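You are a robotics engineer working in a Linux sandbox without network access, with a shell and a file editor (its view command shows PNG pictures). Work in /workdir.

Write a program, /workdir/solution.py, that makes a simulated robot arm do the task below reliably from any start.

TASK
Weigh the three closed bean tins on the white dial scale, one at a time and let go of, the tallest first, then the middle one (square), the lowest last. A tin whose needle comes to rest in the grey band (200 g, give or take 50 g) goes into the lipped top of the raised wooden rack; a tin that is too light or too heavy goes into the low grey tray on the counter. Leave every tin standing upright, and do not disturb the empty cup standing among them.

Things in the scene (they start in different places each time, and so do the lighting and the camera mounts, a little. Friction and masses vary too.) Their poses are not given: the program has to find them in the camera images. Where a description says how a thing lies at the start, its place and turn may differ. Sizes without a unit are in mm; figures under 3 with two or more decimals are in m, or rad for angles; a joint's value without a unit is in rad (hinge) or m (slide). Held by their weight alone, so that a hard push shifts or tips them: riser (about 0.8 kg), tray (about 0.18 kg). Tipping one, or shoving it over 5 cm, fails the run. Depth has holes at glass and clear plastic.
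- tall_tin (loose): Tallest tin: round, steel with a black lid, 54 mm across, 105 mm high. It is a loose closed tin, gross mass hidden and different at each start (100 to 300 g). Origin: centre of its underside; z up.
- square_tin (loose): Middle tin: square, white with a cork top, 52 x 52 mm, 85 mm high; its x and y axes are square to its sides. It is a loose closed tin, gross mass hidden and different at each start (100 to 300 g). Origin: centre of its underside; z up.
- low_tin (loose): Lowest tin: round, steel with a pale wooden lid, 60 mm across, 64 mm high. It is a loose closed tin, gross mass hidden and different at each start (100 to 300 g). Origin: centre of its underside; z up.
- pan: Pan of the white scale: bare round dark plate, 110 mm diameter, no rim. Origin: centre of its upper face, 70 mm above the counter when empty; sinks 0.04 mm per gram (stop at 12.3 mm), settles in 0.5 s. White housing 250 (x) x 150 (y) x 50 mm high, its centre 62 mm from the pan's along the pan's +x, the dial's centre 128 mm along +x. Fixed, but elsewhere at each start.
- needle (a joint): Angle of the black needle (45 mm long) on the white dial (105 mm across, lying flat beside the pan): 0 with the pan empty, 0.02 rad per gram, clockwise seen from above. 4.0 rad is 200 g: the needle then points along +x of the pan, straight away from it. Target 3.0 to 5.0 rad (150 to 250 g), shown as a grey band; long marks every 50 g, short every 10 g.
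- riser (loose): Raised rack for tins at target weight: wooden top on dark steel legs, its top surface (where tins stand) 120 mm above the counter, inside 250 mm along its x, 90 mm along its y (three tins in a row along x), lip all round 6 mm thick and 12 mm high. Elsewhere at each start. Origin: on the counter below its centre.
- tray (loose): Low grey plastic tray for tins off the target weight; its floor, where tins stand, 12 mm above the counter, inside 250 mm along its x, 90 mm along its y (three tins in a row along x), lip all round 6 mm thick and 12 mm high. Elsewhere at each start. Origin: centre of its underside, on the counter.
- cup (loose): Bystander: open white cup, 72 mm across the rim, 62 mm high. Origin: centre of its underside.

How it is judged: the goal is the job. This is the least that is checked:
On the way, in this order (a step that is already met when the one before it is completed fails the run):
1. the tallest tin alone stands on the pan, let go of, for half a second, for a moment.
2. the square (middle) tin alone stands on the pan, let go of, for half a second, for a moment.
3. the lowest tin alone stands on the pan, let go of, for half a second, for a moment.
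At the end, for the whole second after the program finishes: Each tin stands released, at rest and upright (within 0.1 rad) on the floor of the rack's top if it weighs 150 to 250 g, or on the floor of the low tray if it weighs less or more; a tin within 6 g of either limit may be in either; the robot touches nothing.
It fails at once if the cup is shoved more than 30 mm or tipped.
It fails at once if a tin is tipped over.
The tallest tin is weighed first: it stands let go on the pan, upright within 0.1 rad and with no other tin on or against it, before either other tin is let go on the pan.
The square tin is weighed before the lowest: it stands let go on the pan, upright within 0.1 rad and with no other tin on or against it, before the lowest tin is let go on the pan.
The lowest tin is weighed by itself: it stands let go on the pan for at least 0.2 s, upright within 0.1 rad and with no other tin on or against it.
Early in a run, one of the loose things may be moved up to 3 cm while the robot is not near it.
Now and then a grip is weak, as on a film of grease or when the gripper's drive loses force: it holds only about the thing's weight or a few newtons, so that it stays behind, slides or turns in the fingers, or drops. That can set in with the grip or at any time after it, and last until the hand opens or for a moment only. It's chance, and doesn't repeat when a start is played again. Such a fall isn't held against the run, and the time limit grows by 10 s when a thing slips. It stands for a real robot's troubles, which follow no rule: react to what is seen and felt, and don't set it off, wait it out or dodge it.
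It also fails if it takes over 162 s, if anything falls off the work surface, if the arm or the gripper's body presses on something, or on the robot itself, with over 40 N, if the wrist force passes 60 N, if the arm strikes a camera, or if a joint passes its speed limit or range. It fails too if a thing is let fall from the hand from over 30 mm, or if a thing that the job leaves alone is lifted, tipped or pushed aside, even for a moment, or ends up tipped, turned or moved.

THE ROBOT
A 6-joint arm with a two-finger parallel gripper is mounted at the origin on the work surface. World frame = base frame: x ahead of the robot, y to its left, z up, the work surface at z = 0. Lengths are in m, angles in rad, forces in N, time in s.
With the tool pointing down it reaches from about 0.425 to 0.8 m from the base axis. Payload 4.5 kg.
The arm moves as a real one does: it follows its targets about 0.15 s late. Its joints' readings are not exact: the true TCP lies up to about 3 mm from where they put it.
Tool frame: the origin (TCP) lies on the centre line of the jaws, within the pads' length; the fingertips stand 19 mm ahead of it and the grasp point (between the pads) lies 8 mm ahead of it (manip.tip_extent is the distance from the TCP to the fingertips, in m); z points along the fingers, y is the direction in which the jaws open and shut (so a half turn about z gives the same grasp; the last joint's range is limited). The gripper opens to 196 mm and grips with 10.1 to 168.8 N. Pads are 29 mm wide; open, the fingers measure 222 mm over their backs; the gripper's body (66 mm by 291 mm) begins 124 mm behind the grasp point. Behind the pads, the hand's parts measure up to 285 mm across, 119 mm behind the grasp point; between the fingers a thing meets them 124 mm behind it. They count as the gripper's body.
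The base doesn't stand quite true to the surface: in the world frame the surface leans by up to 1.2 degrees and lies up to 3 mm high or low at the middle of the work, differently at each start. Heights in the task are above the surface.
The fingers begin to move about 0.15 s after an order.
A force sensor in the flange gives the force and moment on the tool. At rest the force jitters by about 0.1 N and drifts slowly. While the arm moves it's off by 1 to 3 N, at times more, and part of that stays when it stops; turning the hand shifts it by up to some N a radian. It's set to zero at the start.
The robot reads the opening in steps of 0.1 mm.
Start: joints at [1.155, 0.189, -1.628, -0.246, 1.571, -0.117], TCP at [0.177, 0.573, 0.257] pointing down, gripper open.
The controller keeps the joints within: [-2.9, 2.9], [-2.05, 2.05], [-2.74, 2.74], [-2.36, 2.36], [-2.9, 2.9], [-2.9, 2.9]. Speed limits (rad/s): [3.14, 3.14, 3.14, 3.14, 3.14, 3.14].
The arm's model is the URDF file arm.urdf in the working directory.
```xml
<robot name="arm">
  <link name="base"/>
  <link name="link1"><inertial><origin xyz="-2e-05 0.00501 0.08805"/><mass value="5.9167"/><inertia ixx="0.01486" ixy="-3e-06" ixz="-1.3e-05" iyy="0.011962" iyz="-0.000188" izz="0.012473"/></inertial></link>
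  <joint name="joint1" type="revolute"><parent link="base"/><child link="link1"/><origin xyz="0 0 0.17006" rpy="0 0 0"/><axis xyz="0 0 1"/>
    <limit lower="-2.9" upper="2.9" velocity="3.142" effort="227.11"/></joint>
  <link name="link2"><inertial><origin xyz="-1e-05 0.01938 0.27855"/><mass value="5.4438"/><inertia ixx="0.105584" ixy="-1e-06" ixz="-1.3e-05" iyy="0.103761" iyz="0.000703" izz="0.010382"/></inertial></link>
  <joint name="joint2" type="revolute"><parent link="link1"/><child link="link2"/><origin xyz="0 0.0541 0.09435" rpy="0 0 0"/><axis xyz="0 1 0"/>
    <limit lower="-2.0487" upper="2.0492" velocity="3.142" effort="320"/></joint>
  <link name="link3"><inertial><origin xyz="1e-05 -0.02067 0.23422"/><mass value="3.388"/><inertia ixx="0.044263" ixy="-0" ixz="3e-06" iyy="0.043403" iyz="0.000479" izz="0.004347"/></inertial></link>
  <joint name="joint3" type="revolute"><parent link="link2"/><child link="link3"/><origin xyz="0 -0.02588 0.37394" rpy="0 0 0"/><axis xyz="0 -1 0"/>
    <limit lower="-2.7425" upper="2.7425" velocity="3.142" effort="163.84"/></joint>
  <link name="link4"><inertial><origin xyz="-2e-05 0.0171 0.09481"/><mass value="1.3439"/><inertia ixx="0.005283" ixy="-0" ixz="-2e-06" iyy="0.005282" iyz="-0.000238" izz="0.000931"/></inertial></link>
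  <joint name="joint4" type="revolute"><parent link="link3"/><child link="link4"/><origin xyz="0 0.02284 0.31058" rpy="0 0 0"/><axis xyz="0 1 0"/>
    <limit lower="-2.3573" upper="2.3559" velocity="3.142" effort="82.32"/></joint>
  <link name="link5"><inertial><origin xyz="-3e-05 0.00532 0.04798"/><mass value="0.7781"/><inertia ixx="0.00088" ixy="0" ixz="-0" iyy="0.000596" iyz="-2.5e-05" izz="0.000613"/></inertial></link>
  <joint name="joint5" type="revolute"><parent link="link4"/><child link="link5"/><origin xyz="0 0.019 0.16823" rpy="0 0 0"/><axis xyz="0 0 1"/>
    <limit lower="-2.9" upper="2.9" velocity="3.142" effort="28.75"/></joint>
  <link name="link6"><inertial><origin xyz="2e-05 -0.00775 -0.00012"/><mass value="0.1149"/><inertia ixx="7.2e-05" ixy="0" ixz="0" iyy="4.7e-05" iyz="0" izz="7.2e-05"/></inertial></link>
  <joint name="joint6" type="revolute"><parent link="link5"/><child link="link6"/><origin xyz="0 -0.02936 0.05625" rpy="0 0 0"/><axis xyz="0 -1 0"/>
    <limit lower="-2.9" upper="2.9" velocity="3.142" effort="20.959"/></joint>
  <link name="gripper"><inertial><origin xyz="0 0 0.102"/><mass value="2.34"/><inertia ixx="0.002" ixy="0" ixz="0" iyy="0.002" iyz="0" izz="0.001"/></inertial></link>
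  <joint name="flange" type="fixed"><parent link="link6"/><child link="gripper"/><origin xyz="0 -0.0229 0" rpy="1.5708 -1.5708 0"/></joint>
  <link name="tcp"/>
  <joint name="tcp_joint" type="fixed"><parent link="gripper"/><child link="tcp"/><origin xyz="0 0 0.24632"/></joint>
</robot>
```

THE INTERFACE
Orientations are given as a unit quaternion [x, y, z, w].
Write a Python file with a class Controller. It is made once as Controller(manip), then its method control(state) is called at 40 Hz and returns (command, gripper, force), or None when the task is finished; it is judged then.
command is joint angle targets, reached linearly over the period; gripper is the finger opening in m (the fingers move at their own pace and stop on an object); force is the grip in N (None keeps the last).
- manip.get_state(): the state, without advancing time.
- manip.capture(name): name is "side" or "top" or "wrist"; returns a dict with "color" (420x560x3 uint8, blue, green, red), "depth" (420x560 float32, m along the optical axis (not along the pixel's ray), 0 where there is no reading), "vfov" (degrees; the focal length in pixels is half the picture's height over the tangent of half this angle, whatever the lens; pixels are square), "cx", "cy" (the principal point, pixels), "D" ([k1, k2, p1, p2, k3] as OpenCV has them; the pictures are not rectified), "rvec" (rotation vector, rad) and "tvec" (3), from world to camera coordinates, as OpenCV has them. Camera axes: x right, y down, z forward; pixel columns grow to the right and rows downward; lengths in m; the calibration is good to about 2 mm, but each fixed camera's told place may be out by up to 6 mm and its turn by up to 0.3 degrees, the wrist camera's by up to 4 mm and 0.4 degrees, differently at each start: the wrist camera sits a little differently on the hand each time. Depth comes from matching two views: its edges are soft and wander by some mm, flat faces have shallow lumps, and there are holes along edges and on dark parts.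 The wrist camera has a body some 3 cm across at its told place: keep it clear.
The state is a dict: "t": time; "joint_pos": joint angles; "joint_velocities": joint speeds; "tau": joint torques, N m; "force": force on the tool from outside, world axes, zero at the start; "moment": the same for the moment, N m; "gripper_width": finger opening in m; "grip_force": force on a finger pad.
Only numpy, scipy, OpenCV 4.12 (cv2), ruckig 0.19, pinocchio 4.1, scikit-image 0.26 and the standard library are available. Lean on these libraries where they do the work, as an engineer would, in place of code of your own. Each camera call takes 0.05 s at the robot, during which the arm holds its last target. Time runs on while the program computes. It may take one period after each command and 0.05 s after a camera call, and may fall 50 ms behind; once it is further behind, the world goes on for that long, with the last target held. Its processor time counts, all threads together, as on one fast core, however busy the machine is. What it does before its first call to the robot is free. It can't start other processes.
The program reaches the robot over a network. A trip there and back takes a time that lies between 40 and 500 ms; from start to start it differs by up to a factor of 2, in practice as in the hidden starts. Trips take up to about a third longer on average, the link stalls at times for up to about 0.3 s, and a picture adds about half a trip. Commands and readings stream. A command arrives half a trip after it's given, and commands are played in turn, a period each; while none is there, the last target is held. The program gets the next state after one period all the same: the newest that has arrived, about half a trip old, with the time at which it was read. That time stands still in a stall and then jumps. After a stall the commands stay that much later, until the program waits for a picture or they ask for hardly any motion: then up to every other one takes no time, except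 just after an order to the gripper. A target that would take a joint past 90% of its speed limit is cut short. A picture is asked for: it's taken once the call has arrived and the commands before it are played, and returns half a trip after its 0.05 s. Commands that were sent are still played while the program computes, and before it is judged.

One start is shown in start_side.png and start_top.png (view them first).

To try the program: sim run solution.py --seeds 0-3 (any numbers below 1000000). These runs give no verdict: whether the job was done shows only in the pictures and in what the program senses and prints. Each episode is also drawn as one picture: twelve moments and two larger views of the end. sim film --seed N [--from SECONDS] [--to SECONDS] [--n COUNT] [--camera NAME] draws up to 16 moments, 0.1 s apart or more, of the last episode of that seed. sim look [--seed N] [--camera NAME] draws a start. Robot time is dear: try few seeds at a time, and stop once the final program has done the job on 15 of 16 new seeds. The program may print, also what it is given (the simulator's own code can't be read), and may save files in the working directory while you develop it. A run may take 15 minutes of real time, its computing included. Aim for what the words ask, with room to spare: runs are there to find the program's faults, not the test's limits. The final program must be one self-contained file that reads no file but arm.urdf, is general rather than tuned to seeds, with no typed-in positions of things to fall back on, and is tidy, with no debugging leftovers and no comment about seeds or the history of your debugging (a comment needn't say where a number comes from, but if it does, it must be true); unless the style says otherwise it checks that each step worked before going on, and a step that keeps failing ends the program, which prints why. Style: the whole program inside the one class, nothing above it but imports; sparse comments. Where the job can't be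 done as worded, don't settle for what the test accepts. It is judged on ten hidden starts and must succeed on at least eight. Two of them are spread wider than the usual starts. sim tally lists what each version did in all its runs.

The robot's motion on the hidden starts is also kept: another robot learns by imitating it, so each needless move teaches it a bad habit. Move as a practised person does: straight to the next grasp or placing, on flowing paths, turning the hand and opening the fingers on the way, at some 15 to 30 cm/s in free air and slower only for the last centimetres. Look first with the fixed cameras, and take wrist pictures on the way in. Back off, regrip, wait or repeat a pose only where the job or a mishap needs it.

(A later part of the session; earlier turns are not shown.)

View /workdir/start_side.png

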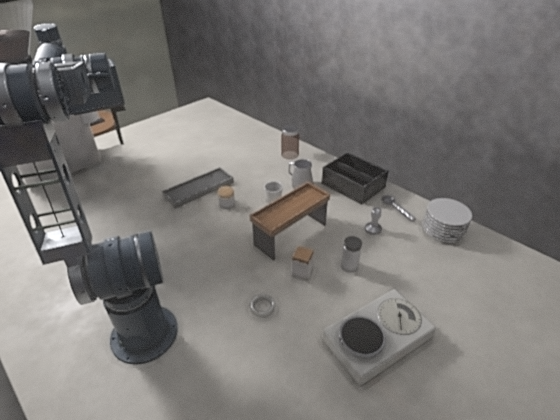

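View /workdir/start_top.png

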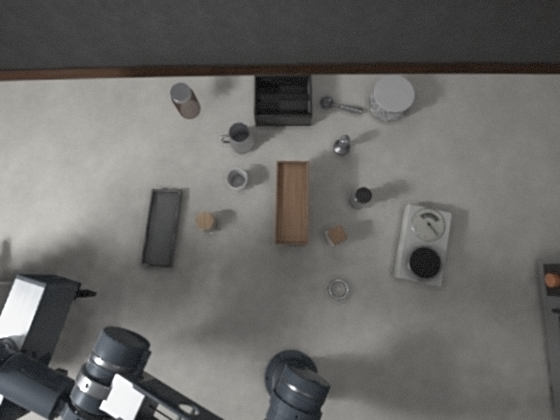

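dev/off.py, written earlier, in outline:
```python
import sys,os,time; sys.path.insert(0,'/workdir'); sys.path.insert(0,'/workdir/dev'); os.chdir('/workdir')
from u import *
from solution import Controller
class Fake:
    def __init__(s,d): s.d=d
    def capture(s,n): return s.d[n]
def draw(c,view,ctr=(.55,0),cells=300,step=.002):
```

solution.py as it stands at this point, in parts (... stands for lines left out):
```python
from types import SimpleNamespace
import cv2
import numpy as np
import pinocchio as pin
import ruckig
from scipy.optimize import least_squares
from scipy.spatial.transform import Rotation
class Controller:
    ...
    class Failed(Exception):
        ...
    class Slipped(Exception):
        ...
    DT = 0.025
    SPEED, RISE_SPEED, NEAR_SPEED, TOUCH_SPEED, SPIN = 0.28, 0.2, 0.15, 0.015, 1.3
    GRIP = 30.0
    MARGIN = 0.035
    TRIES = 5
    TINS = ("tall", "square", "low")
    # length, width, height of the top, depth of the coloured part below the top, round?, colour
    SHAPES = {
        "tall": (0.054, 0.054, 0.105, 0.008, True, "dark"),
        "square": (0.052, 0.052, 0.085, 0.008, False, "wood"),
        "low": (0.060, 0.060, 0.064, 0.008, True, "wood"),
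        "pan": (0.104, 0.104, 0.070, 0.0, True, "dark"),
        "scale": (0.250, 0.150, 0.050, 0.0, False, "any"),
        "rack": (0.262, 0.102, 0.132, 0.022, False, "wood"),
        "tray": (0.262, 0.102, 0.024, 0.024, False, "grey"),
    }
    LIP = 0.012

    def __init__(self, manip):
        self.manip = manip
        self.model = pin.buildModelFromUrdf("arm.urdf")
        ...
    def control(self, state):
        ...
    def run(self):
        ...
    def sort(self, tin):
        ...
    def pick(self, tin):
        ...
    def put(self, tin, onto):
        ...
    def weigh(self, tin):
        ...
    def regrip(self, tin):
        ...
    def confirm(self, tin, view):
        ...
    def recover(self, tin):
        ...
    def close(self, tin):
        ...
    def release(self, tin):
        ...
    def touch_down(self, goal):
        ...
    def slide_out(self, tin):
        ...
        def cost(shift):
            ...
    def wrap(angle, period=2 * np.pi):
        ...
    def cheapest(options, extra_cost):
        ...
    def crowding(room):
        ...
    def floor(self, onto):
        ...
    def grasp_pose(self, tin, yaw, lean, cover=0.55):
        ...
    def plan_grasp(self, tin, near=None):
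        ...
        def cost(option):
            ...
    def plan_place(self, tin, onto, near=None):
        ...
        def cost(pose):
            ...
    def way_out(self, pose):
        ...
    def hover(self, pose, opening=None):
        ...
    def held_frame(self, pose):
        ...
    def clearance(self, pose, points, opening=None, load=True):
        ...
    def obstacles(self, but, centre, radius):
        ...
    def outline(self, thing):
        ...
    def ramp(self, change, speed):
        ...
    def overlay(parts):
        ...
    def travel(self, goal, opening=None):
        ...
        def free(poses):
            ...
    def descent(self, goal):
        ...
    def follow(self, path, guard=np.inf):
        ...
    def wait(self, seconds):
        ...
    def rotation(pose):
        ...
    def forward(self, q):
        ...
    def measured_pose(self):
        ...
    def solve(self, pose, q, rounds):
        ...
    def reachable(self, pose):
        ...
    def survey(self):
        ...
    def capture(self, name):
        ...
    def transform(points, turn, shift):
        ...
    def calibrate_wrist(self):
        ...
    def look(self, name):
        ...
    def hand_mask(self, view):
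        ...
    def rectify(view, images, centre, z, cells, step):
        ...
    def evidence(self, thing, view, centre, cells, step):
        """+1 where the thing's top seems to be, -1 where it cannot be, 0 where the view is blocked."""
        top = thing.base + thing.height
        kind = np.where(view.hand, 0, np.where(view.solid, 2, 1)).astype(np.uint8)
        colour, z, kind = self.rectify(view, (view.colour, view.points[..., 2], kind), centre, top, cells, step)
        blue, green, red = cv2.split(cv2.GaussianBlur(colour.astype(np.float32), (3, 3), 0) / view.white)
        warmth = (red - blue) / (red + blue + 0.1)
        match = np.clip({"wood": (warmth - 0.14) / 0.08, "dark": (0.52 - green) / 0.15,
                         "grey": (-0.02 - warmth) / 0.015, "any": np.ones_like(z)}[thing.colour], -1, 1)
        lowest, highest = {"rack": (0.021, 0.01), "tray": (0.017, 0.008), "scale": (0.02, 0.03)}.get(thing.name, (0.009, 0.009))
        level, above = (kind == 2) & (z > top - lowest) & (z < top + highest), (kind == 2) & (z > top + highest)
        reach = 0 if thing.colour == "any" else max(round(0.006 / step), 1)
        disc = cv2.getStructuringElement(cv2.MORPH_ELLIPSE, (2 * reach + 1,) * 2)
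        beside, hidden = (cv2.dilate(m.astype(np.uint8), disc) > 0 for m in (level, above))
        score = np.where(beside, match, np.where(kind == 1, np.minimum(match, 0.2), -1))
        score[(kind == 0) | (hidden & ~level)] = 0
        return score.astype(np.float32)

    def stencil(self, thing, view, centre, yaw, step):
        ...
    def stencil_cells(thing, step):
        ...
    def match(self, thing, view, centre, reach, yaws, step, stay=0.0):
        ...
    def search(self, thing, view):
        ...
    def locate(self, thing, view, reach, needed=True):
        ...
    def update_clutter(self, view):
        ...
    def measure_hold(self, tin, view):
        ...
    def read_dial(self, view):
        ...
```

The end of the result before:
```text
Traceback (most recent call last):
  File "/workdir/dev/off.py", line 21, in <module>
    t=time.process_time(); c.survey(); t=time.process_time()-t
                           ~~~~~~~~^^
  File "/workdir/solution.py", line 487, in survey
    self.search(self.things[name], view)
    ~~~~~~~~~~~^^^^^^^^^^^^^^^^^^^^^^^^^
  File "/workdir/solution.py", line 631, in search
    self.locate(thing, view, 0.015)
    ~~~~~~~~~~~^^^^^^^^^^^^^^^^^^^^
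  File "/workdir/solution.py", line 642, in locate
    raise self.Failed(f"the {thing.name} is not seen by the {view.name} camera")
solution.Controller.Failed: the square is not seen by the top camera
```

```bash
cd /workdir; cat > dev/f.py <<'E'
from off import *
rows=[]
for i in (0,5):
    d=load(i); c=Controller(Fake(d)); c.state=d['state']; v=c.look('top')
    rows.append(np.hstack([(c.evidence(c.things[n],v,np.array([.55,0]),150,.003)*127+128).astype('u1') for n in ('tall','square','low','tray')]))
cv2.imwrite('/tmp/m.png',cv2.resize(np.vstack(rows),None,fx=1.6,fy=1.6))
E
python3 dev/f.py
```

View /tmp/m.png

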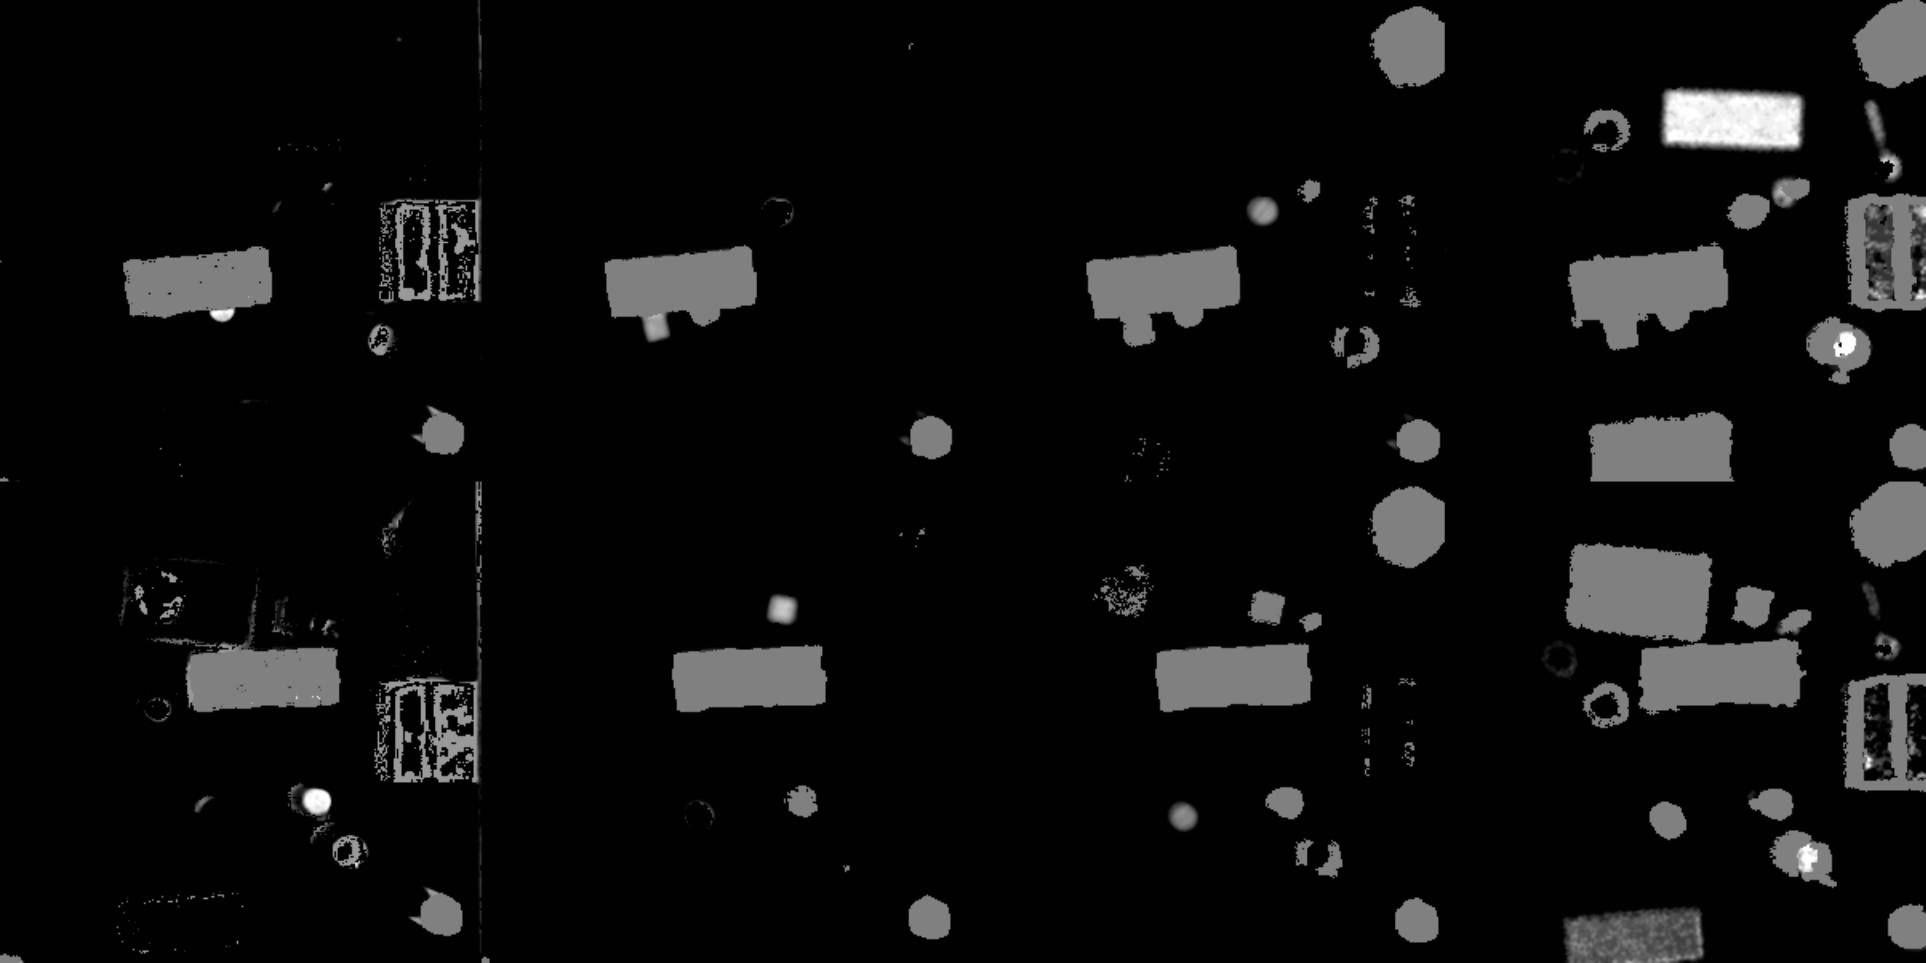

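```bash
cd /workdir; cat > dev/f.py <<'E'
from off import *
for i in range(12):
    d=load(i); c=Controller(Fake(d)); c.state=d['state']; v=c.look('top')
    s=''
    for n in ('tall','square','low','tray','rack'):
        t=c.things[n]; col=t.colour
        if n=='tray': t.colour='any'
        try: c.search(t,v)
        except c.Failed: pass
        k=5 if n in c.TINS else 12
        im,z=c.rectify(v,[v.colour,v.points[...,2]],t.xy,t.height,k,.002)
        b,g,r=np.median((im/v.white).reshape(-1,3),0)
        s+=f'{n} {t.xy.round(2)} g{g:.2f} w{(r-b)/(r+b+.1):.3f} z{np.median(z)*1000:.0f} | '
    print(s,v.white)
E
python3 dev/f.py
```

```text
tall [0.52 0.12] g0.53 w0.201 z118 | square [0.42 0.13] g0.46 w0.224 z121 | low [0.46 0.07] g0.73 w0.204 z118 | tray [ 0.64 -0.23] g0.75 w-0.034 z12 | rack [0.47 0.08] g0.74 w0.203 z119 |  [114. 117. 117.]
tall [ 0.54 -0.09] g0.39 w0.004 z103 | square [0.07 0.53] g0.41 w-0.074 z587 | low [0.05 0.57] g0.77 w-0.025 z589 | tray [0.56 0.02] g0.69 w-0.018 z10 | rack [ 0.39 -0.25] g0.56 w0.210 z119 |  [127. 127. 126.]
tall [ 0.53 -0.19] g0.32 w-0.004 z105 | square [-0.02 -0.05] g0.40 w-0.050 z327 | low [-0.04 -0.04] g0.32 w-0.073 z326 | tray [ 0.54 -0.43] g0.57 w-0.013 z12 | rack [0.43 0.26] g0.72 w0.197 z119 |  [117. 116. 115.]
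tall [0.02 0.03] g0.61 w-0.071 z296 | square [ 0.5  -0.43] g0.61 w0.166 z121 | low [0.08 0.59] g0.95 w-0.042 z606 | tray [ 0.48 -0.05] g0.76 w-0.033 z13 | rack [ 0.42 -0.43] g0.62 w0.164 z121 |  [114. 117. 117.]
tall [0.55 0.2 ] g0.38 w-0.007 z103 | square [-0.1   0.01] g0.28 w-0.107 z313 | low [-0.02  0.46] g0.69 w-0.054 z601 | tray [ 0.55 -0.45] g0.58 w-0.028 z13 | rack [0.63 0.33] g0.81 w0.173 z119 |  [117. 117. 119.]
tall [0.69 0.15] g0.38 w0.004 z107 | square [0.06 0.58] g0.44 w-0.076 z594 | low [0.06 0.56] g0.79 w-0.026 z591 | tray [0.45 0.41] g0.68 w-0.014 z12 | rack [ 0.59 -0.08] g0.59 w0.186 z120 |  [116. 117. 115.]
tall [ 0.54 -0.26] g0.38 w-0.002 z106 | square [-0.02  0.49] g0.36 w-0.042 z590 | low [0.08 0.55] g0.63 w-0.075 z589 | tray [0.59 0.24] g0.58 w-0.018 z12 | rack [0.67 0.02] g0.57 w0.194 z121 |  [126. 125. 124.]
tall [ 0.59 -0.22] g0.34 w-0.004 z106 | square [0.   0.47] g0.78 w-0.053 z608 | low [-0.05 -0.04] g0.36 w-0.095 z324 | tray [ 0.54 -0.43] g0.61 w-0.029 z10 | rack [ 0.53 -0.03] g0.64 w0.180 z120 |  [119. 120. 120.]
tall [ 0.04 -0.02] g0.46 w-0.049 z276 | square [-0.07 -0.04] g0.36 w-0.113 z321 | low [0.03 0.54] g0.73 w-0.042 z595 | tray [ 0.49 -0.09] g0.78 w-0.041 z13 | rack [-0.05  0.56] g0.55 w-0.098 z596 |  [105. 109. 108.]
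tall [ 0.69 -0.13] g0.35 w-0.018 z104 | square [0.01 0.52] g0.80 w-0.039 z593 | low [0.06 0.57] g0.70 w-0.047 z595 | tray [ 0.53 -0.31] g0.67 w-0.025 z13 | rack [0.57 0.02] g0.66 w0.177 z119 |  [117. 122. 122.]
tall [0.05 0.02] g0.41 w-0.066 z283 | square [0.08 0.49] g0.40 w-0.078 z583 | low [0.09 0.51] g0.42 w-0.065 z584 | tray [ 0.4  -0.28] g0.71 w-0.026 z11 | rack [ 0.56 -0.04] g0.71 w0.180 z121 |  [110. 112. 112.]
tall [ 0.38 -0.22] g0.33 w-0.000 z105 | square [0.01 0.47] g0.64 w-0.045 z613 | low [0.09 0.54] g0.42 w-0.086 z605 | tray [ 0.68 -0.06] g0.60 w-0.035 z12 | rack [0.47 0.25] g0.67 w0.187 z121 |  [125. 129. 128.]
```

```bash
cd /workdir; python3 - <<'E'
s=open('solution.py').read()
s=s.replace('''        match = np.clip({"wood": (warmth - 0.14) / 0.08, "dark": (0.52 - green) / 0.15,
                         "grey": (-0.02 - warmth) / 0.015, "any": np.ones_like(z)}[thing.colour], -1, 1)
''','''        match = np.clip({"wood": (warmth - 0.075) / 0.05, "dark": (0.56 - green) / 0.15,
                         "any": (z - 0.006) / 0.006}[thing.colour], -1, 1)
''').replace('False, "grey")','False, "any")').replace('"tray": (0.017, 0.008)','"tray": (0.022, 0.008)')
open('solution.py','w').write(s)
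E
OMP_NUM_THREADS=1 OPENBLAS_NUM_THREADS=1 python3 dev/off.py
```

View /tmp/m.png

```text
0 0.7 6585 {'tall': 0.3, 'square': 0.65, 'low': 0.71, 'pan': 0.45, 'scale': 0.93, 'rack': 0.92, 'tray': 0.81} [ 0.003  -0.0013  0.    ]
    tall [0.5128 0.1112 0.0534 1.3806 0.85  ] 0.086 clear 0.008 0.097
    square [0.4253 0.1572 0.0516 1.3167 0.25  ] 0.084 clear 0.012 0.012
    low [ 0.6614 -0.0555  0.0288  0.5952  0.    ] 0.092 clear 0.014 0.005
1 0.7 6717 {'tall': 0.63, 'square': 0.72, 'low': 0.72, 'pan': 0.85, 'scale': 0.9, 'rack': 0.89, 'tray': 0.73} [0.0022 0.0025 0.    ]
    tall [ 0.5438 -0.0904  0.0472  0.736   0.    ] 0.086 clear 0.027 0.005
    square [0.5338 0.1246 0.0382 1.4833 0.    ] 0.084 clear 0.021 0.005
    low [0.6918 0.1686 0.0288 0.736  0.    ] 0.092 clear 0.061 0.005
2 0.73 7390 {'tall': 0.66, 'square': 0.61, 'low': 0.8, 'pan': 0.92, 'scale': 0.87, 'rack': 0.88, 'tray': 0.84} [ 0.0037 -0.0011  0.    ]
    tall [ 0.531  -0.1898  0.0472  0.636   0.    ] 0.086 clear 0.021 0.005
    square [ 0.638  -0.1458  0.0382 -0.0041  0.    ] 0.084 clear 0.014 0.005
    low [0.402  0.1552 0.0288 1.1596 0.    ] 0.092 clear 0.013 0.011
3 0.73 6775 {'tall': 0.33, 'square': 0.54, 'low': 0.66, 'pan': 0.58, 'scale': 0.93, 'rack': 0.85, 'tray': 0.83} [ 0.0005 -0.0003  0.    ]
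    tall [0.3988 0.2666 0.0472 0.6861 0.    ] 0.086 clear 0.019 0.005
    square [ 0.5288 -0.1704  0.0382  0.0333  0.    ] 0.084 clear 0.015 0.004
    low [0.6368 0.1516 0.0288 0.6861 0.    ] 0.092 clear 0.02 0.004
4 0.73 6987 {'tall': 0.83, 'square': 0.63, 'low': 0.73, 'pan': 0.83, 'scale': 0.88, 'rack': 0.85, 'tray': 0.73} [-0.0002 -0.0004  0.    ]
    tall [0.5537 0.1958 0.0472 0.5752 0.    ] 0.086 clear 0.021 0.006
    square [ 0.3957 -0.2702  0.0382  0.0333  0.    ] 0.084 clear 0.014 0.005
    low [0.6597 0.1008 0.0288 0.5752 0.    ] 0.092 clear 0.023 0.005
5 0.75 6910 {'tall': 0.73, 'square': 0.8, 'low': 0.61, 'pan': 0.91, 'scale': 0.89, 'rack': 0.87, 'tray': 0.81} [-0.0019 -0.0015  0.    ]
    tall [0.6941 0.1491 0.0472 0.686  0.    ] 0.086 clear 0.022 0.008
    square [ 0.6631 -0.2119  0.0382  1.7708  0.    ] 0.084 clear 0.015 0.011
    low [0.5111 0.1771 0.0288 0.686  0.    ] 0.092 clear 0.031 0.008
6 0.72 7006 {'tall': 0.73, 'square': 0.49, 'low': 0.61, 'pan': 0.88, 'scale': 0.92, 'rack': 0.93, 'tray': 0.78} [ 0.001  -0.0016  0.    ]
    tall [ 0.5424 -0.2599  0.0472  0.815   0.    ] 0.086 clear 0.014 0.007
    square [0.4354 0.1051 0.0382 1.0333 0.    ] 0.084 clear 0.024 0.005
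    low [ 0.5824 -0.1849  0.0384  0.606   0.    ] 0.092 clear 0.019 0.011
7 0.86 6231 {'tall': 0.78, 'square': 0.62, 'low': 0.86, 'pan': 0.6, 'scale': 0.95, 'rack': 0.87, 'tray': 0.77} [0.0009 0.0007 0.    ]
    tall [ 0.5877 -0.2198  0.0472  0.3803  0.    ] 0.086 clear 0.017 0.007
    square [0.5397 0.2592 0.0382 1.8541 0.    ] 0.084 clear 0.017 0.009
    low [ 0.5037 -0.2008  0.0288  1.1443  0.    ] 0.092 clear 0.015 0.011
8 0.78 7562 {'tall': 0.4, 'square': 0.6, 'low': 0.68, 'pan': 0.74, 'scale': 0.89, 'rack': 0.82, 'tray': 0.83} [0.0017 0.0007 0.    ]
    tall [0.6355 0.222  0.0472 0.5152 0.    ] 0.086 clear 0.026 0.005
    square [0.4265 0.077  0.0382 0.2    0.    ] 0.084 clear 0.022 0.005
    low [ 0.3835 -0.235   0.0288  0.9738  0.    ] 0.092 clear 0.017 0.009
9 0.77 6755 {'tall': 0.76, 'square': 0.73, 'low': 0.73, 'pan': 0.59, 'scale': 0.93, 'rack': 0.86, 'tray': 0.8} [ 0.0012 -0.0019  0.    ]
    tall [ 0.6918 -0.1295  0.0472  0.5952  0.    ] 0.086 clear 0.019 0.005
    square [ 0.5448 -0.1315  0.0382  0.2833  0.    ] 0.084 clear 0.016 0.005
    low [0.4918 0.1055 0.0288 1.6424 0.    ] 0.092 clear 0.018 0.009
Traceback (most recent call last):
  File "/workdir/dev/off.py", line 21, in <module>
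    t=time.process_time(); c.survey(); t=time.process_time()-t
                           ~~~~~~~~^^
  File "/workdir/solution.py", line 487, in survey
    self.search(self.things[name], view)
    ~~~~~~~~~~~^^^^^^^^^^^^^^^^^^^^^^^^^
  File "/workdir/solution.py", line 631, in search
    self.locate(thing, view, 0.015)
    ~~~~~~~~~~~^^^^^^^^^^^^^^^^^^^^
  File "/workdir/solution.py", line 642, in locate
    raise self.Failed(f"the {thing.name} is not seen by the {view.name} camera")
solution.Controller.Failed: the tall is not seen by the top camera
```

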